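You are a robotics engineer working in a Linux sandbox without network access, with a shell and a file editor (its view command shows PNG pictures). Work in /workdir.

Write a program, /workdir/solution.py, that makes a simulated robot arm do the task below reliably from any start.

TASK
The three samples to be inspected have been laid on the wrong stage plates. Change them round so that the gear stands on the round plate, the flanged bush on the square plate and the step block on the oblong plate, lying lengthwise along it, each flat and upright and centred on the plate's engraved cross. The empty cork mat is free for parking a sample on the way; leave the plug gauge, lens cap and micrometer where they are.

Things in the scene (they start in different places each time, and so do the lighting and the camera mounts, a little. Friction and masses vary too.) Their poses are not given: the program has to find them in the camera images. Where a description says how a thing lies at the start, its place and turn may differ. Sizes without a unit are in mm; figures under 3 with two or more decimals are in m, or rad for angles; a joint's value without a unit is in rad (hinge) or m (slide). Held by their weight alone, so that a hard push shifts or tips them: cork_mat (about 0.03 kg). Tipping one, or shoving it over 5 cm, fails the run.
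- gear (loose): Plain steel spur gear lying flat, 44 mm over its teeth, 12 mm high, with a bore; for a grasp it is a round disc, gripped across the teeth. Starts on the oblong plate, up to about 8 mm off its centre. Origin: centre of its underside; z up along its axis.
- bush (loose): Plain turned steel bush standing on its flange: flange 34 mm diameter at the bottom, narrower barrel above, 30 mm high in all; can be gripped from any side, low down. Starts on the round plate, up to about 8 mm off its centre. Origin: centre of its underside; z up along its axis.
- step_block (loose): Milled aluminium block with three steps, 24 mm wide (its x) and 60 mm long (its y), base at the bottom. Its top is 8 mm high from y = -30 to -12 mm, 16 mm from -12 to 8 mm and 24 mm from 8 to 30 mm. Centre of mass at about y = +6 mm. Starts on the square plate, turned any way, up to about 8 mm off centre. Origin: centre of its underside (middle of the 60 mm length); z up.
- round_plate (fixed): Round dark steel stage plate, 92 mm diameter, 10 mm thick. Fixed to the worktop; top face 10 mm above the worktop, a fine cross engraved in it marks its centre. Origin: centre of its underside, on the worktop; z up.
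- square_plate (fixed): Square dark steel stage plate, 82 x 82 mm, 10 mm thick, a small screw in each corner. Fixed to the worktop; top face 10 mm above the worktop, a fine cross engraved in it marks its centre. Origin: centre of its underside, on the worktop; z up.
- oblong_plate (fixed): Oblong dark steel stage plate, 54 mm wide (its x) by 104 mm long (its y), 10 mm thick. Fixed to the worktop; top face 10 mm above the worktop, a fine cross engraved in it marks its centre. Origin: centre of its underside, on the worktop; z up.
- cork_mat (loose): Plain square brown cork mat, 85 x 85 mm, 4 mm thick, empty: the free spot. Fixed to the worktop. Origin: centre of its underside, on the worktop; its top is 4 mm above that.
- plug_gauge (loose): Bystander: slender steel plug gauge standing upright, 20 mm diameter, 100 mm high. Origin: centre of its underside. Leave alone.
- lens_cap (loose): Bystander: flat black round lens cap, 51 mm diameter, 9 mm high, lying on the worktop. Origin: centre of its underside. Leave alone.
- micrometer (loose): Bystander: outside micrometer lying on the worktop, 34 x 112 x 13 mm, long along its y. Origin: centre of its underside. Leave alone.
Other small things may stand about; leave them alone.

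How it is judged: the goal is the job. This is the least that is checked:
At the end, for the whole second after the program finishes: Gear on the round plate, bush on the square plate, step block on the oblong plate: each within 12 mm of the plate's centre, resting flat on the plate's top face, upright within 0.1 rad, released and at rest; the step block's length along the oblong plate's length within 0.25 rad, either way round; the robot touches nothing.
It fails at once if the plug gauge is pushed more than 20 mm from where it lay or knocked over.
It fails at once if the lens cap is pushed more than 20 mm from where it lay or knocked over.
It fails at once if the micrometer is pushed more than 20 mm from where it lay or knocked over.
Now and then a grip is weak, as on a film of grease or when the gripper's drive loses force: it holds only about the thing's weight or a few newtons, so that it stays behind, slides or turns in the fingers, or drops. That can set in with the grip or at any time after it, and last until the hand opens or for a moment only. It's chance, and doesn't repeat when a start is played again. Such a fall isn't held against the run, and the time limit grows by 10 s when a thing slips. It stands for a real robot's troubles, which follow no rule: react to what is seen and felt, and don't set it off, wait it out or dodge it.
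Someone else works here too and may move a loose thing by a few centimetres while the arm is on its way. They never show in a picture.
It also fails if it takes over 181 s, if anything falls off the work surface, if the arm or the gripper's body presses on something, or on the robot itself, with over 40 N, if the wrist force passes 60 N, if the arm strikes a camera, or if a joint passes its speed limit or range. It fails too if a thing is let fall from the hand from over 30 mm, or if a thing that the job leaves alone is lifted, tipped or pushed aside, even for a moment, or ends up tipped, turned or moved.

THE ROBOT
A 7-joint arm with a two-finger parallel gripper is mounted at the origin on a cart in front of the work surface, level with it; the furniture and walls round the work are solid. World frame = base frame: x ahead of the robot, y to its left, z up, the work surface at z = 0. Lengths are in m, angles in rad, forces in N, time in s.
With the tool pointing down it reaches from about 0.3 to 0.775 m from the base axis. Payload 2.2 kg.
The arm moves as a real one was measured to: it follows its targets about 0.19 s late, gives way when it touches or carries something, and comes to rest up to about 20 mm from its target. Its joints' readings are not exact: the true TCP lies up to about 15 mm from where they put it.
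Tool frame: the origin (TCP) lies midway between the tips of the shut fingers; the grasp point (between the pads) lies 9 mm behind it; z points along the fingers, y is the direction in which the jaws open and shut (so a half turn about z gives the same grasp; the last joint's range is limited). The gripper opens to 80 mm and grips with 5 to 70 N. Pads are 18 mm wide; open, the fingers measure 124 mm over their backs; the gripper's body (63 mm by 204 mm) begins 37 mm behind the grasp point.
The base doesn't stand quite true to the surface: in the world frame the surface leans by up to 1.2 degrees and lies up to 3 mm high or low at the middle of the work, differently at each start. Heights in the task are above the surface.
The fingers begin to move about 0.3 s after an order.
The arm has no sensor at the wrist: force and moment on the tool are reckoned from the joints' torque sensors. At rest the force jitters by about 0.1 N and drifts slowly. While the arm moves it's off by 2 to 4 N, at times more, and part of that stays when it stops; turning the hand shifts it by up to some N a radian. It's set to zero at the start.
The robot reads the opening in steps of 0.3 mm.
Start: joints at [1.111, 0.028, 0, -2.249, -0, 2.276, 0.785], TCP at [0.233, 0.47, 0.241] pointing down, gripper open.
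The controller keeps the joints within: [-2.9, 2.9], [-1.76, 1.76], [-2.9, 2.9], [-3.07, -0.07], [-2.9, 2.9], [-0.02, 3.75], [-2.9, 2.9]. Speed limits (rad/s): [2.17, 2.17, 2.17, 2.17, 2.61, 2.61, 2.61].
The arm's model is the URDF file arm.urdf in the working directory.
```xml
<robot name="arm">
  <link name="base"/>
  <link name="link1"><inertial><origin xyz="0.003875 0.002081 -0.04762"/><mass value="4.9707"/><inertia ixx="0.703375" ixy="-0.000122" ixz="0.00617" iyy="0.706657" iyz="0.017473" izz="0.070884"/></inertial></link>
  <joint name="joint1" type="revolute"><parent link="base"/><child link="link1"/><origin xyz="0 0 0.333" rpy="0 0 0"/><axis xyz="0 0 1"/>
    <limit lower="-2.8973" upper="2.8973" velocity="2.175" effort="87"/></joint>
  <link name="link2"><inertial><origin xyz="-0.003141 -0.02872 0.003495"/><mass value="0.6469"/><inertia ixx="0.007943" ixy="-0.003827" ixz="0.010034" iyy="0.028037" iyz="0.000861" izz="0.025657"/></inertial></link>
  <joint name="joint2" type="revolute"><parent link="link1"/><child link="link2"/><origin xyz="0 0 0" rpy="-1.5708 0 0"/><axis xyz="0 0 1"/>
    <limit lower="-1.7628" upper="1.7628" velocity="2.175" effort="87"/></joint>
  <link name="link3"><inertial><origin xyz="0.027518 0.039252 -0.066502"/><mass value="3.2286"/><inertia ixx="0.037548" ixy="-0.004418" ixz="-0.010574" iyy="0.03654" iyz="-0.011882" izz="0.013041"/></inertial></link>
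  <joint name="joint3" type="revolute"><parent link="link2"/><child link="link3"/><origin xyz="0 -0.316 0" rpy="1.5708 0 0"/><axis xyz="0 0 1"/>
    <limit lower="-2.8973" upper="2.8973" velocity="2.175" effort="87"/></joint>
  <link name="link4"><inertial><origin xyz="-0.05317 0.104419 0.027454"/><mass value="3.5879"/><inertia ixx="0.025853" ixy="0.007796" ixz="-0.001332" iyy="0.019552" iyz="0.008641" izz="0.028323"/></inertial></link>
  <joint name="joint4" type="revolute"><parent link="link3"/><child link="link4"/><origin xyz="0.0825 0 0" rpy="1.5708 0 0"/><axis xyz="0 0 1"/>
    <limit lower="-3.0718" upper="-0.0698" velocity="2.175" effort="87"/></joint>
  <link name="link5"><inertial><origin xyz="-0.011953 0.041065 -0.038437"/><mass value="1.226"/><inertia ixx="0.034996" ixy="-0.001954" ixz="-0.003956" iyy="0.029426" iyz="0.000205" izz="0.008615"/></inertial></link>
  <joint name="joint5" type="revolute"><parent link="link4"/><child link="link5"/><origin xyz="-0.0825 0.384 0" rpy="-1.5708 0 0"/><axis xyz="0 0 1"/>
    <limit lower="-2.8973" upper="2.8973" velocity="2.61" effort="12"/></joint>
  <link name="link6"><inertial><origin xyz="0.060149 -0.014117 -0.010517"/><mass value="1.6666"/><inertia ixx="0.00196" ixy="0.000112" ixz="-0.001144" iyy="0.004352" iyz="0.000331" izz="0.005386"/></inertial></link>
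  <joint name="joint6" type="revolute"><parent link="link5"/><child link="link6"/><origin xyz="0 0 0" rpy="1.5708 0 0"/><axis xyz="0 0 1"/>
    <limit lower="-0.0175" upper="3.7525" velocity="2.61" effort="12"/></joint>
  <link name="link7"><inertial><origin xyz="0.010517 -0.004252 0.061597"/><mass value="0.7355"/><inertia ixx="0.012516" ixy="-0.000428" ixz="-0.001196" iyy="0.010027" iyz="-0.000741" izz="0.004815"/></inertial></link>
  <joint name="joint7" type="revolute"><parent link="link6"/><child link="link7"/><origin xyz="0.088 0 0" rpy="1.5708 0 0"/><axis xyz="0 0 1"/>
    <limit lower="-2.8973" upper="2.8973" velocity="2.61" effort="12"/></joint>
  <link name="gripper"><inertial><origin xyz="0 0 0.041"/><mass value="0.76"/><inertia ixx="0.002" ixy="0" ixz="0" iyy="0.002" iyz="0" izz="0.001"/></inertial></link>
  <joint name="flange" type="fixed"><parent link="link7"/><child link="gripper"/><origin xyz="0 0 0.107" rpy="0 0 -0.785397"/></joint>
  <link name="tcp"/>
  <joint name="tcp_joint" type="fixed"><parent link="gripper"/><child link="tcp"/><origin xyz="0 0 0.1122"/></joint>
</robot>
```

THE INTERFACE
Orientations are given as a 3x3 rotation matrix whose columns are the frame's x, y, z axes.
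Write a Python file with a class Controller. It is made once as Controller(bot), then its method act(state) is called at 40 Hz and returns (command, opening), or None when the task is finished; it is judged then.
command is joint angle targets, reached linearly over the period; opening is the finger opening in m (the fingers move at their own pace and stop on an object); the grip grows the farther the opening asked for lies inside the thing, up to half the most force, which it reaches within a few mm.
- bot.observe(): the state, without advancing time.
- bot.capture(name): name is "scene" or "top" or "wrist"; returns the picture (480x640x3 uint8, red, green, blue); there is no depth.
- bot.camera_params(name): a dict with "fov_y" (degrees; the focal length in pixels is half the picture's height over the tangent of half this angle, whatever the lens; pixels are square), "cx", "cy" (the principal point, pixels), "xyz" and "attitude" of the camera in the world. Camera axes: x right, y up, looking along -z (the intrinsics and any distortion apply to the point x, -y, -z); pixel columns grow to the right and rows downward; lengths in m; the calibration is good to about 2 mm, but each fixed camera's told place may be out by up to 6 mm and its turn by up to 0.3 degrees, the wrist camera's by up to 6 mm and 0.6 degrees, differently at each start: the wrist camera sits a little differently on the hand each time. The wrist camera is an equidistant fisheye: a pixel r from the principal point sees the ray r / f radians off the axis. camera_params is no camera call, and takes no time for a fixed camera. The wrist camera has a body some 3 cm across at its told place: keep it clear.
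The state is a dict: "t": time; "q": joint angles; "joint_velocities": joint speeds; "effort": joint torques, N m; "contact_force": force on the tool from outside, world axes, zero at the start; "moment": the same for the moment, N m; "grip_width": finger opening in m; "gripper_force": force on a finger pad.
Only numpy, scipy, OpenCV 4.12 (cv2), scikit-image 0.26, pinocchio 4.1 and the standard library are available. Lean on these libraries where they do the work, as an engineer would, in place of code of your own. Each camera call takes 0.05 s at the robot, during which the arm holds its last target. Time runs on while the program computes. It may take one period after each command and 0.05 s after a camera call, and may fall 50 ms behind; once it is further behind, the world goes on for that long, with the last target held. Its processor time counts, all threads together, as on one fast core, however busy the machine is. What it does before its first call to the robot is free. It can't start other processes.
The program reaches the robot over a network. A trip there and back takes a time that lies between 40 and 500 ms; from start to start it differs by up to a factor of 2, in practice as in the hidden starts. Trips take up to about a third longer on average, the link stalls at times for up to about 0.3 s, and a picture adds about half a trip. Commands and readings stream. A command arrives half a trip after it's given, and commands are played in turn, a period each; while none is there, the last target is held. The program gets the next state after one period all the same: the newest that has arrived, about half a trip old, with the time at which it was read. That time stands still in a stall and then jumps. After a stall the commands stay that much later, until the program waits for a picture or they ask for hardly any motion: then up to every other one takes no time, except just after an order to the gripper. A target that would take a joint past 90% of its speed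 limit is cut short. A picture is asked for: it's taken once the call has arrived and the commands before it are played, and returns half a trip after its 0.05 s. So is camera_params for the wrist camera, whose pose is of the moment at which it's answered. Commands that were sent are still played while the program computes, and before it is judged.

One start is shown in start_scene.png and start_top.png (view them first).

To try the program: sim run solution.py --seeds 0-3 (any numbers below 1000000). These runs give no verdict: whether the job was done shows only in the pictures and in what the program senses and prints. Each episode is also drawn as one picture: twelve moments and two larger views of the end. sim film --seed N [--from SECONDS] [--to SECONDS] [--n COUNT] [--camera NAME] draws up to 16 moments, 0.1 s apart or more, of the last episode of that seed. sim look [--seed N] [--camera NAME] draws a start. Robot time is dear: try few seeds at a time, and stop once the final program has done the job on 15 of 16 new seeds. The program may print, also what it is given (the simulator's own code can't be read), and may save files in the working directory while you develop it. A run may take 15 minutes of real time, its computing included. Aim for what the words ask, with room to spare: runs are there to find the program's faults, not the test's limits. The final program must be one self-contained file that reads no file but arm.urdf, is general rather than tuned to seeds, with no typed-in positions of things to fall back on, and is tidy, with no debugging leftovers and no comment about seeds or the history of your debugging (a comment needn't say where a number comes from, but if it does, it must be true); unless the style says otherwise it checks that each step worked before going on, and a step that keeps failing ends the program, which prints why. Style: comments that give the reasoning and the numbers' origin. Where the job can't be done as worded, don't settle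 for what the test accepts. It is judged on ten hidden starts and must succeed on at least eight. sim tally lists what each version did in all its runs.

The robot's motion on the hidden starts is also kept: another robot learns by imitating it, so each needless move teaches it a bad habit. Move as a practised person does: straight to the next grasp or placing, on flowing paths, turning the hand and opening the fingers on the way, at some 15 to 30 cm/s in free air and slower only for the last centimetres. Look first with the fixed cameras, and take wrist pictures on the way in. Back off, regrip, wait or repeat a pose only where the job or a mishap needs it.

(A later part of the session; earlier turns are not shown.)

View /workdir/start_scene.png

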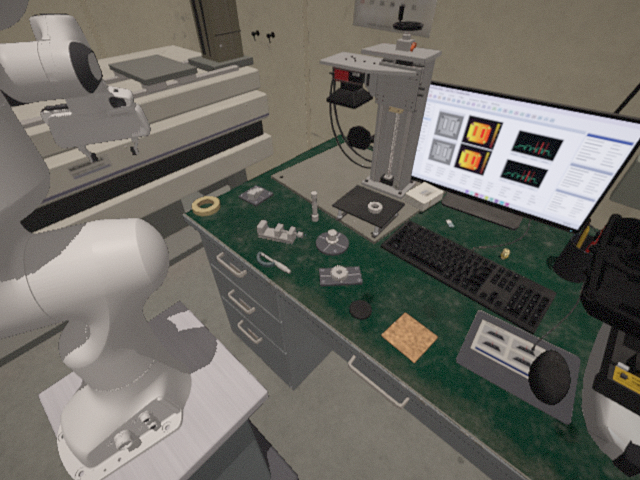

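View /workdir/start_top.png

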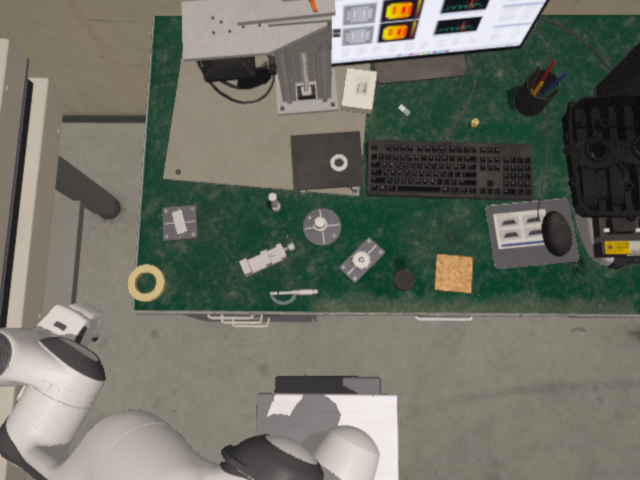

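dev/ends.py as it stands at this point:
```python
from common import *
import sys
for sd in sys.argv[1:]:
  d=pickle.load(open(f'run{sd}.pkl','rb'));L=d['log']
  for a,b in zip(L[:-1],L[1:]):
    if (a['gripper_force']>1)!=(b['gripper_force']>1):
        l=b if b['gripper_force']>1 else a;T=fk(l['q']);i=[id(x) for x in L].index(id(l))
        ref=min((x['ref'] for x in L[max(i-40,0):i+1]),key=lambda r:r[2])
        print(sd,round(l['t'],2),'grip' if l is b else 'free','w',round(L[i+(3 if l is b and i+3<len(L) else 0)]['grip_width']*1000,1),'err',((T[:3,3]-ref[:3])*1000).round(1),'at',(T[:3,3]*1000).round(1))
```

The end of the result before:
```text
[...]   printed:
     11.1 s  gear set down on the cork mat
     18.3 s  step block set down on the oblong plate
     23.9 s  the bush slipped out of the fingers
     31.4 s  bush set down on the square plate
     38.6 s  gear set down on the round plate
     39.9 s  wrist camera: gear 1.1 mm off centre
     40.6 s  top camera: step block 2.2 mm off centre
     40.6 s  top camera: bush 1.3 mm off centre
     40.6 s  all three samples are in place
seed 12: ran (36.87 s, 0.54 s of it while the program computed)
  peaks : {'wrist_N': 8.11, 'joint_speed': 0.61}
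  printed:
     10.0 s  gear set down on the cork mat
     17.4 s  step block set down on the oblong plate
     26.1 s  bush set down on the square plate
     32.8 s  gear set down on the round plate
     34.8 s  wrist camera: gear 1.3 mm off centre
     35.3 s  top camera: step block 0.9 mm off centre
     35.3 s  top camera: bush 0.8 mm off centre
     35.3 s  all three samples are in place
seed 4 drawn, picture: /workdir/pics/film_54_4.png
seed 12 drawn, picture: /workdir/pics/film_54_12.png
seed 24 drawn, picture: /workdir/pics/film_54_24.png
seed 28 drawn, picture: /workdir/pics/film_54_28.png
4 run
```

```bash
cd /workdir/dev; python show.py 24; python ends.py 24
```

View /workdir/dev/m.png

View /workdir/pics/film_54_24.png

```text
3 wrist 5.1 err [-0.1  0.1 -0.4] -0.0 0.001  | oblong plate 0.86 [ 470.8 -235.2    2.4] tilt 0.01 | gear 0.97 [ 474.9 -235.1   14.8] tilt 0.02
4 wrist 9.8 err [ 0.1  0.2 -0.5] 0.001 0.0  | gear 0.97 [ 0.6 -0.1 -0.9] tilt 0.03 | cork mat 0.81 [573.2 304.3  -1.3] tilt 0.00
5 wrist 13.7 err [-0.1  0.4 -0.1] 0.0 0.001  | square plate 0.90 [551.3  41.7   8.4] tilt 0.04 | step block 0.70 [554.6  41.4  16.3] tilt 0.02
6 wrist 17.3 err [-0.   0.3 -0.4] -0.001 0.001  | step block 0.98 [ 7.7  0.6 -6.3] tilt 0.04 | oblong plate 1.00 [ 469.6 -234.2    3. ] tilt 0.01
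7 wrist 20.2 err [ 0.1  0.5 -0. ] 0.0 0.001  | round plate 0.96 [439.5 -69.5   3.6] tilt 0.03 | bush 0.94 [448.1 -68.3  15.6] tilt 0.02
8 wrist 23.0 err [0.8 0.6 0.9] 0.001 0.002  | bush 0.98 [-0.7 -0.2 -0.8] tilt 0.03 | square plate 0.98 [551.4  41.6   8.5] tilt 0.01
9 wrist 26.2 err [ 0.1  0.5 -0.2] 0.0 0.001  | cork mat 0.94 [579.9 301.9  14.4] tilt 0.04 | gear 0.97 [581.2 303.1  19.5] tilt 0.02
10 wrist 30.3 err [-0.3  0.3 -0.4] -0.0 0.001  | gear 0.97 [-0.5  0.1 -1.4] tilt 0.04 | round plate 0.90 [439.3 -69.    4.1] tilt 0.01
11 wrist 32.5 err [-0.2 -0.3  0.1] -0.0 0.001  | round plate 0.98 [439.6 -69.2   3.7] tilt 0.02 | gear 0.97 [440.8 -70.1  15.7] tilt 0.01
12 scene 32.9 err [-0.2 -0.3  0.1] -0.0 0.001 
24 6.36 grip w 42.8 err [-0.3  0.2 -0.2] at [ 474.4 -235.8   14.8]
24 11.22 free w 43.4 err [ 1.7  0.6 16.6] at [574.5 304.5  19.2]
24 11.28 grip w 52.0 err [ 1.3  0.4 15.6] at [574.1 304.2  18.2]
24 11.41 free w 59.5 err [ 0.1  1.8 15.9] at [572.9 305.7  18.5]
24 15.17 grip w 23.6 err [-0.1  0.3 -0.1] at [541.2  26.1  25.4]
24 18.68 free w 24.2 err [1.  0.1 1.8] at [ 463.  -234.9   20.2]
24 21.34 grip w 31.4 err [ 0.   0.3 -0.1] at [448.  -67.9  16.2]
24 24.41 free w 32.6 err [1.2 0.5 2.7] at [553.2  42.4  20.5]
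24 27.49 grip w 42.8 err [-0.3  0.3  0.2] at [580.6 303.4  20.9]
24 31.68 free w 43.7 err [ 0.9 -0.2  2. ] at [440.7 -69.6  16.9]
```

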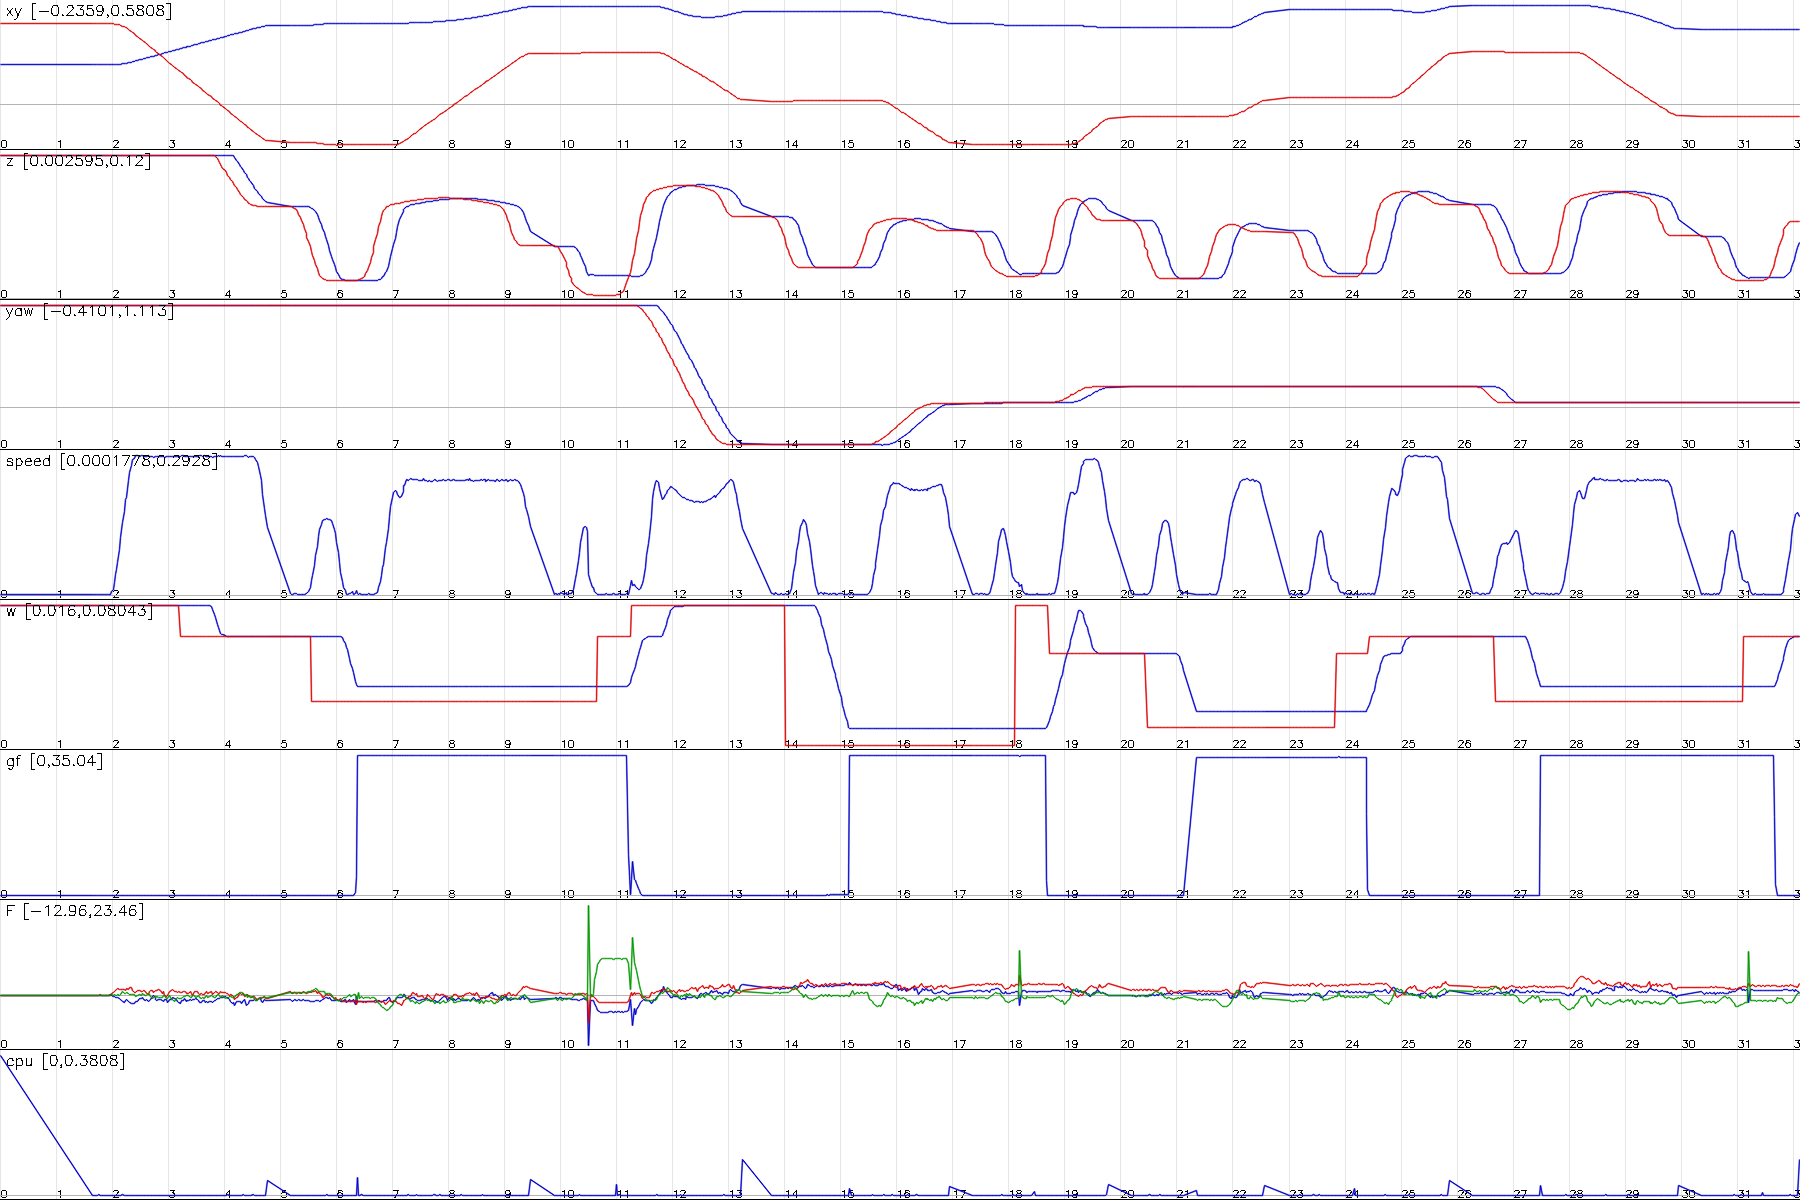

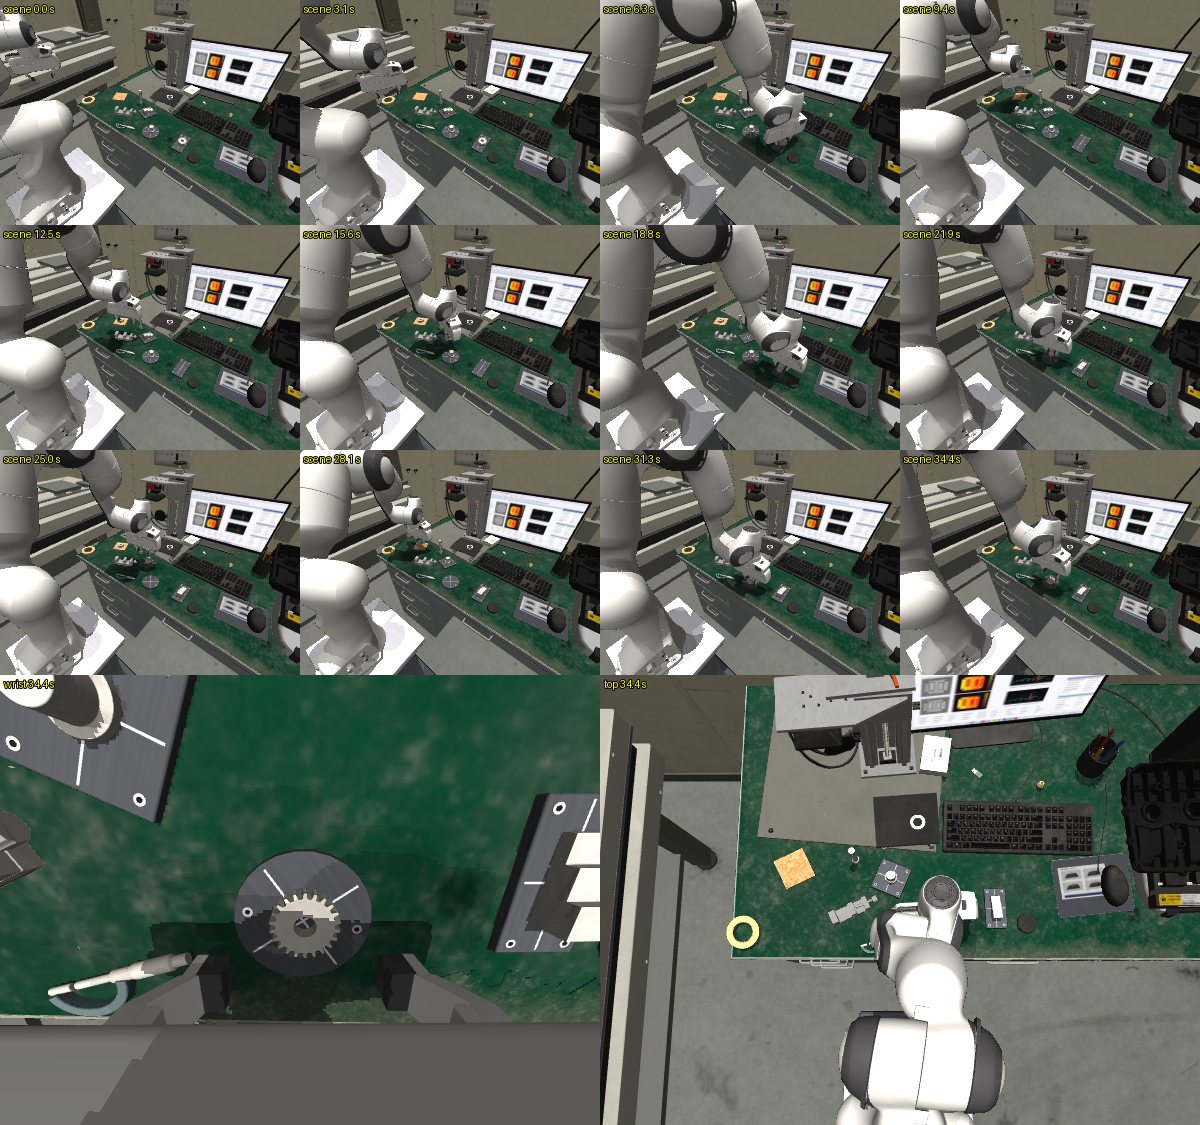

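View /workdir/dev/m2.png

```bash
cd /workdir/dev; cat off.py show.py; python - <<'E'
import pickle,glob,numpy as np
np.set_printoptions(precision=1,suppress=True)
for f in sorted(glob.glob('run*.pkl')):
    d=pickle.load(open(f,'rb'))
    print(f,[ (round(x[2],2),x[1][:3,3]*1000) for x in d['fits'] if x[0]=='cork mat'])
    print('     ',[(n[:3],a*1000,b*1000) for n,a,b in d['drift']])
E
```

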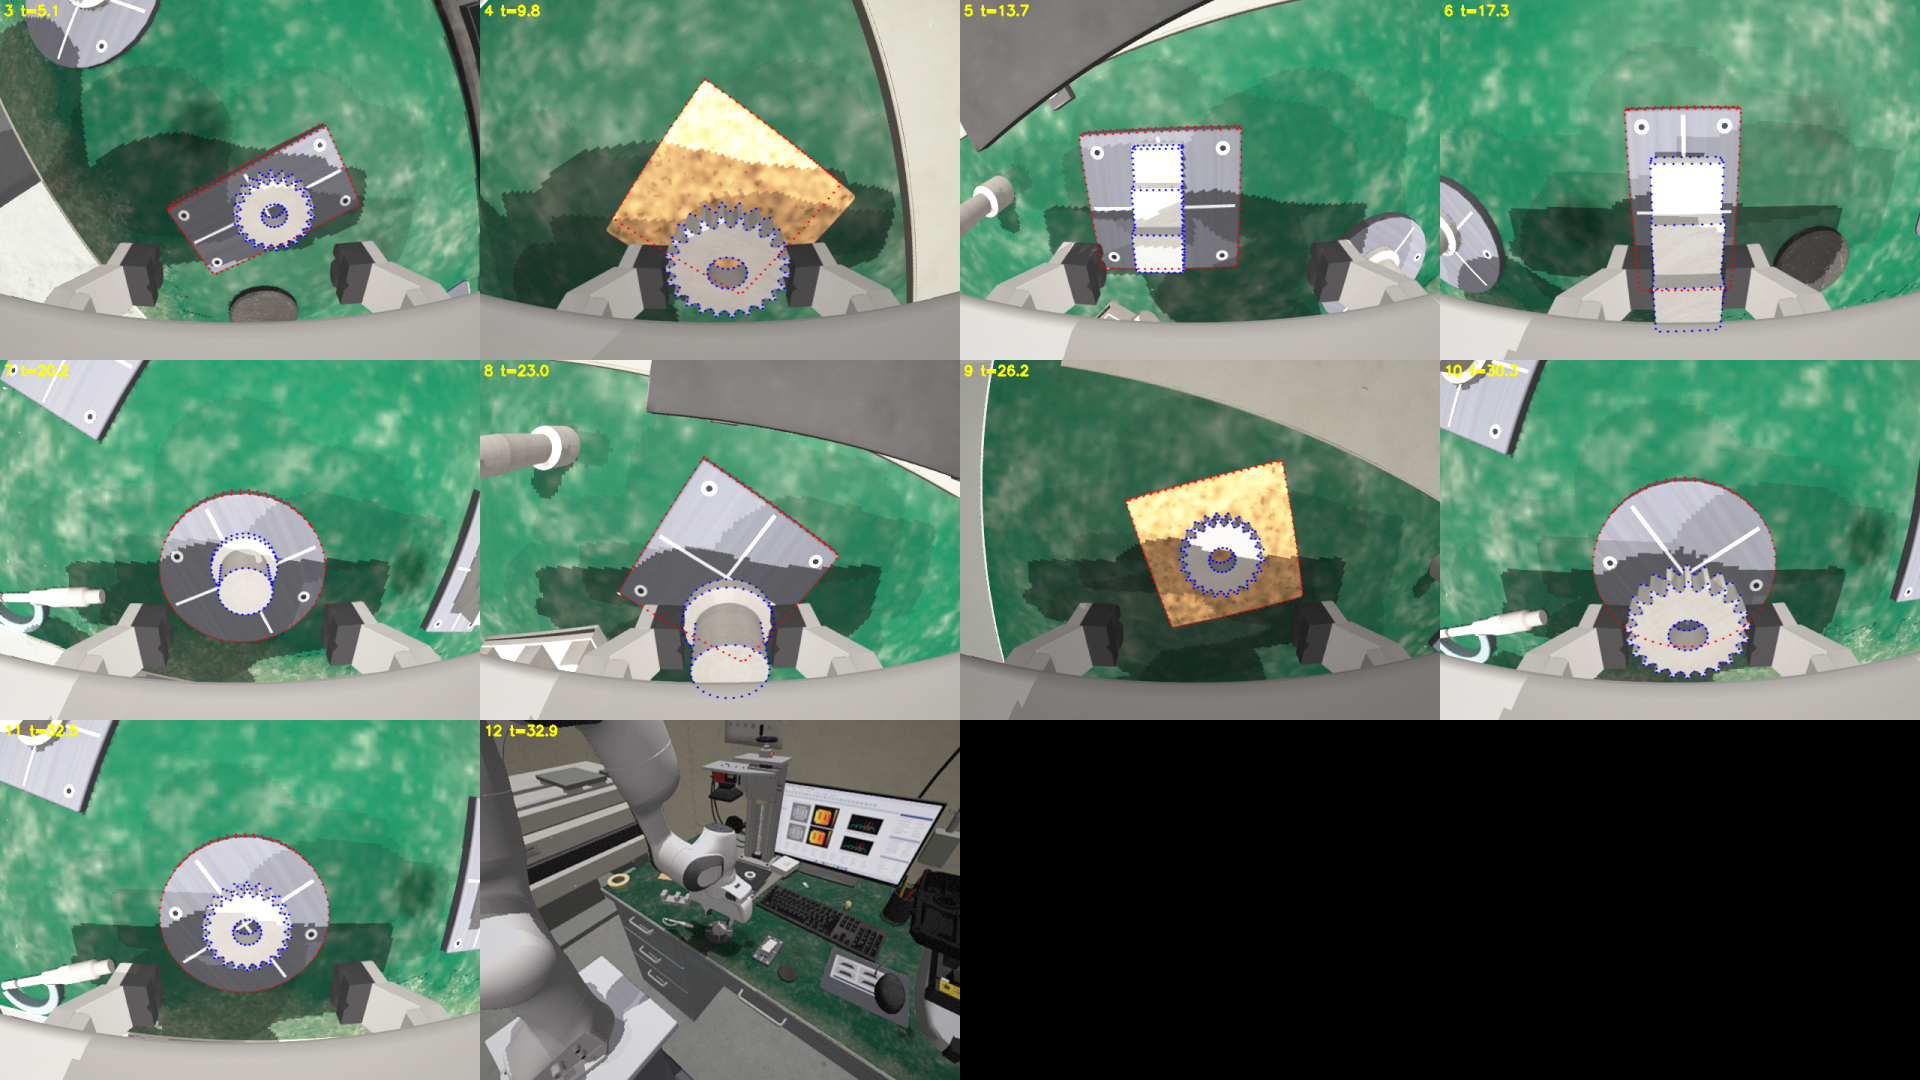

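```text
from common import *
import sys,os,time
os.chdir('/workdir');exec(open('solution.py').read());os.chdir('dev')
FL=np.diag([1,-1,-1,1.]);TH={t.name:t for t in [ROUND,SQUARE,OBLONG,MAT,GEAR,BUSH,BLOCK]}
IM=[]
def dr(v,o,g,t):
    im=v.image.copy();e=v.edges_of(o.shape,g.pose)
    for pts,c in((e.points,(255,0,0)),(e.inside,(0,0,255)),(e.outside,(255,255,0))):
        for u in v.project(carry(g.pose,pts)):cv2.circle(im,tuple(np.int32(u)),1,c,-1)
    cv2.putText(im,f'{t} {g.score:.2f}',(130,120),0,.7,(255,0,255),2);IM.append(im[100:460,120:520])
R={}
for f in sorted(glob.glob('run*.pkl')):
    d=pickle.load(open(f,'rb'))
    for k,P in enumerate(d['pics']):
        if k<3 or P['n']!='wrist':continue
        nx=d['pics'][k+1]['nfit'] if k+1<len(d['pics']) else 999;seen=set()
        fits=d['fits'][P['nfit']:nx];held=None
        for n,T,sc,cam,ng in fits:
            if n in seen or sc<.45:continue
            seen.add(n);th=TH[n];v=View(P['im'],d['lens'],cam,True);hand=cam@inv(d['mount']);v.blockers=[(hand,p) for p in own_parts(P['st']['grip_width'])]
            inhand=np.linalg.norm(T[:3,3])<.1
            if inhand:held=(th,T)
            elif held:v.blockers+=[(hand@held[1],p) for p in held[0].shape.prisms]
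            t=time.process_time()
            sig=[.02,.02,.006,0,0,.2 if th.period or th is GEAR else 0]
            g=locate(v,th,[T] if inhand else turns(th,T),.006 if inhand else .05,sig,metal=th in GOAL and not inhand);t=time.process_time()-t
            key=(n,'hand' if inhand else '');R.setdefault(key,[]).append((g.score,gap(g.pose,T)*1000,abs(wrap(yaw_of(T)-yaw_of(g.pose))) if th is BLOCK else 0,t))
            if th in GOAL and not inhand:
                if g.score<.7:dr(v,th,g,'low')
                for o in GOAL:
                    if o is not th:R.setdefault((o.name,'WRONG',n),[]).append((locate(v,o,turns(o,T),.04,[.02,.02,.006,0,0,0 if o is BUSH else .2],metal=True).score,))
            if th not in GOAL and held:
                for o in GOAL:
                    g=locate(v,o,turns(o,on_top(th,T)),.05,[.02,.02,.006,0,0,0 if o is BUSH else .2],metal=True);R.setdefault((o.name,'EMPTY'),[]).append((g.score,))
                    if g.score>.5:dr(v,o,g,'false')
for k in sorted(R):a=np.array(R[k]);print(k,len(a),a.min(0).round(2),np.median(a,0).round(2),a.max(0).round(2))
if IM:montage(IM[:15],5,'m.png')
if len(sys.argv)>1:sys.exit()
R={};rng=np.random.default_rng(0)
for f in sorted(glob.glob('s0_*.pkl'))[:15]:
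    d=pickle.load(open(f,'rb'));top=View(d['top'],d['top_p']);sc=View(d['scene'],d['scene_p']);b=Bench(top,sc)
    for s,p in START.items():
        T=roughly(top,s,on_top(p,pose(b.stations[p][:3,3])),.016).pose
        for n,v,X in(('top',top,T),('scene',sc,b.scene_drift.from_map(T))):
            g=roughly(v,s,X,.014);R.setdefault((n,s.name,'ok'),[]).append((g.score,gap(g.pose,X)*1000,abs(wrap(yaw_of(X)-yaw_of(g.pose),np.pi))))
            for _ in range(3):
                a=rng.uniform(0,7);Y=shifted(X,rng.uniform(.012,.035)*np.array([np.cos(a),np.sin(a),0]));g=roughly(v,s,Y,.014)
                R.setdefault((n,s.name,'off'),[]).append((g.score*(gap(g.pose,Y)<.0075)*(abs(wrap(yaw_of(X)-yaw_of(g.pose),np.pi))<.12),))
for k in sorted(R):a=np.array(R[k]);print(k,len(a),a.min(0).round(2),np.median(a,0).round(2),a.max(0).round(2))
from common import *
import sys,os
os.chdir('/workdir');exec(open('solution.py').read());os.chdir('dev')
d=pickle.load(open(f'run{sys.argv[1]}.pkl','rb'));L=d['log'];FL=np.diag([1,-1,-1,1.])
t=np.array([l['t'] for l in L]);H=np.array([fk(l['q'])@FL for l in L]);ref=np.array([l['ref'] for l in L]);p=H[:,:3,3]
yaw=np.unwrap([yaw_of(h) for h in H]);v=np.array([np.linalg.norm(pin.computeFrameJacobian(M,D,l['q'],F,pin.LOCAL_WORLD_ALIGNED)[:3]@l['joint_velocities']) for l in L])
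plot([('xy',[(t,p[:,0]),(t,p[:,1])]),('z',[(t,np.minimum(p[:,2],.12)),(t,np.minimum(ref[:,2],.12))]),('yaw',[(t,yaw),(t,ref[:,3])]),('speed',[(t,v)]),('w',[(t,[l['grip_width'] for l in L]),(t,[l['w'] for l in L])]),('gf',[(t,[l['gripper_force'] for l in L])]),('F',[(t,[l['contact_force'][k] for l in L]) for k in range(3)]),('cpu',[(t,[l['cpu'] for l in L])])],H=150)
TH={t.name:t for t in [ROUND,SQUARE,OBLONG,MAT,GEAR,BUSH,BLOCK]};ims=[]
for k,P in enumerate(d['pics']):
    if k<3:continue
    im=P['im'].copy();nx=d['pics'][k+1]['nfit'] if k+1<len(d['pics']) else 999;txt=''
    for n,T,sc,cam,ng in d['fits'][P['nfit']:nx]:
        vw=View(im,d['lens'],cam,True);sh=GEAR_TEETH if n=='gear' else TH[n].shape
        for u in vw.project(carry(T,vw.edges_of(sh,T)[0])):cv2.circle(im,tuple(np.int32(u*16)),14,(255,0,0) if TH[n] not in GOAL else (0,0,255),-1,cv2.LINE_AA,4)
        txt+=f' | {n} {sc:.2f} {(T[:3,3]*1000).round(1)} tilt {tilt_of(T):.2f}'
    l=[l for l in L if l['npic']<=k][-1];h=fk(P['st']['q'])@FL
    print(k,P['n'],round(P['st']['t'],1),'err',((h[:3,3]-l['ref'][:3])*1000).round(1),round(wrap(yaw_of(h)-l['ref'][3]),3),round(tilt_of(h),3),txt)
    cv2.putText(im,f"{k} t={P['st']['t']:.1f}",(5,20),0,.6,(255,255,0),2);ims.append(im)
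montage([cv2.resize(i,None,fx=.75,fy=.75,interpolation=cv2.INTER_AREA) for i in ims],4,'m2.png')
run1.pkl [(0.76, array([ 534.8, -188. ,    6.9])), (0.82, array([ 534.3, -188.3,    6.1]))]
      [('rou', array([504.9, 324. ,   0. ]), array([12.3, -5.7,  6. ])), ('obl', array([ 431.7, -287.6,    0. ]), array([  9. , -14.8,   7.4])), ('squ', array([468.9, -49.3,   0. ]), array([ 12.1, -10.2,   5.9]))]
run10.pkl [(1.0, array([548.1, 210.5,   9.9])), (0.93, array([548.3, 210.5,   9.9]))]
      [('obl', array([ 544.6, -339. ,    0. ]), array([  5.6, -10.3,   5.7])), ('squ', array([504.6, -63.2,   0. ]), array([ 6.9, -5.9,  7. ])), ('rou', array([ 447.7, -197.2,    0. ]), array([ 6.3, -7.9,  6.2]))]
run11.pkl [(0.97, array([579.2, 277.5,   3.9])), (0.94, array([580.6, 277.2,   3.7]))]
      [('rou', array([431.4,  17.4,   0. ]), array([16.6, -1.1,  2.2])), ('obl', array([ 539.8, -136.9,    0. ]), array([15.8, -5.3,  5.3])), ('squ', array([ 455.4, -330.6,    0. ]), array([13.7, -7.3,  6.1]))]
run12.pkl [(0.88, array([463. , -83.2,   7.6])), (0.93, array([462.5, -82.7,   7.8]))]
      [('obl', array([563.9, 296.5,   0. ]), array([ 6.2, -1.4,  7.1])), ('squ', array([555.8,  33.8,   0. ]), array([ 6.2, -4.6,  8.9])), ('rou', array([ 528.9, -339.3,    0. ]), array([ 4.9, -9.8, 12.3]))]
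run13.pkl [(0.85, array([544.7, 367.9,   8.2])), (0.94, array([545. , 367.5,   9.3]))]
      [('rou', array([ 459. , -300.6,    0. ]), array([ 1.8, -8.2,  5.3])), ('obl', array([490.2,  18.2,   0. ]), array([ 3.3, -3.7,  6.3])), ('squ', array([ 502. , -173.5,    0. ]), array([ 2.6, -6.8,  5.5]))]
run2.pkl [(0.99, array([ 492.6, -193.3,    3.3])), (0.93, array([ 492.4, -193.5,    3.3]))]
      [('rou', array([534.1, 223.5,   0. ]), array([ 0.7, -0.6,  8.8])), ('obl', array([ 548.4, -324.3,    0. ]), array([  1.2, -10.1,   2.4])), ('squ', array([484.1, -31.1,   0. ]), array([ 2.7, -4.6,  4.3]))]
run24.pkl [(0.81, array([573.2, 304.3,  -1.3])), (0.94, array([579.9, 301.9,  14.4]))]
      [('obl', array([ 458.1, -219.5,    0. ]), array([ 11.5, -14.7,   3. ])), ('squ', array([538.7,  51.7,   0. ]), array([ 12.7, -10. ,   8.5])), ('rou', array([426.7, -57.9,   0. ]), array([ 12.9, -11.3,   3.7]))]
run28.pkl [(0.92, array([540.9, 177.9,  11. ])), (0.94, array([541.1, 177.9,  10.9]))]
      [('squ', array([524.2, -33.3,   0. ]), array([  7.4, -10.1,   9.7])), ('rou', array([ 530.7, -297.8,    0. ]), array([  4.4, -12.9,   9.6])), ('obl', array([ 420.1, -257.8,    0. ]), array([  5.2, -13.2,   7.5]))]
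run3.pkl [(0.99, array([ 459.3, -109.6,    2.4]))]
      [('squ', array([548.2, 246.3,   0. ]), array([9.6, 5.5, 7.5])), ('rou', array([ 409.5, -239.4,    0. ]), array([ 6. , -1.2, -0.4])), ('obl', array([ 526.9, -338.3,    0. ]), array([ 2.5, -1.2,  0.7]))]
run4.pkl [(0.93, array([ 431.9, -110.3,   10.4])), (0.95, array([ 432.6, -110.9,    9.7]))]
      [('obl', array([565.8, 238.6,   0. ]), array([13.3, -0.8,  8.2])), ('squ', array([512. ,  26.8,   0. ]), array([14.6, -3. ,  8.5])), ('rou', array([ 537.5, -328.8,    0. ]), array([13.1, -8.5, 10.7]))]
run5.pkl [(0.78, array([ 507.3, -289.7,    1.8])), (0.81, array([ 506.7, -289.3,    1.2]))]
      [('rou', array([512.9, 263.4,   0. ]), array([ 8.6,  1.1, 10. ])), ('obl', array([463.9, -40.3,   0. ]), array([10.1, -1.8,  4. ])), ('squ', array([ 417.1, -174.4,    0. ]), array([ 8.9, -5.5,  1.3]))]
run6.pkl [(0.92, array([ 517.9, -130.8,    8.7])), (0.93, array([ 517.8, -130.8,    8.5]))]
      [('rou', array([439.1, 304.7,   0. ]), array([ 6.5,  2.5, 10.3])), ('obl', array([ 482.7, -252.3,    0. ]), array([ 3.6, -4.2,  8.3])), ('squ', array([491.8,   7.1,   0. ]), array([ 6.1, -0.7,  8.4]))]
run7.pkl [(0.96, array([493.8,  44.8,   8.1])), (0.94, array([492.9,  46.7,   8.2]))]
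      [('rou', array([579.9, 354.7,   0. ]), array([ 4.9, -4. , 15.4])), ('obl', array([ 540.2, -330.2,    0. ]), array([ 1.1, -7.6,  3.8])), ('squ', array([ 510.1, -102.7,    0. ]), array([ 4.4, -4.2,  6.1]))]
run8.pkl []
      [('squ', array([ 397.1, -163. ,    0. ]), array([ 6.6, -2.3,  6.2])), ('rou', array([518.9, -66.2,   0. ]), array([ 7.2, -1. ,  5.7])), ('obl', array([ 524.7, -341.3,    0. ]), array([ 6.1, -4.1,  7.1]))]
run9.pkl [(0.84, array([471.9,  13.9,   5. ])), (0.67, array([471. ,  12.9,   4. ]))]
      [('obl', array([522.6, 349.7,   0. ]), array([ 0.4, -0.2,  3.1])), ('squ', array([ 412.7, -185.7,    0. ]), array([-0.1, -7.3,  7.4])), ('rou', array([ 544.4, -338.1,    0. ]), array([-1.4, -8.1,  8.4]))]
```

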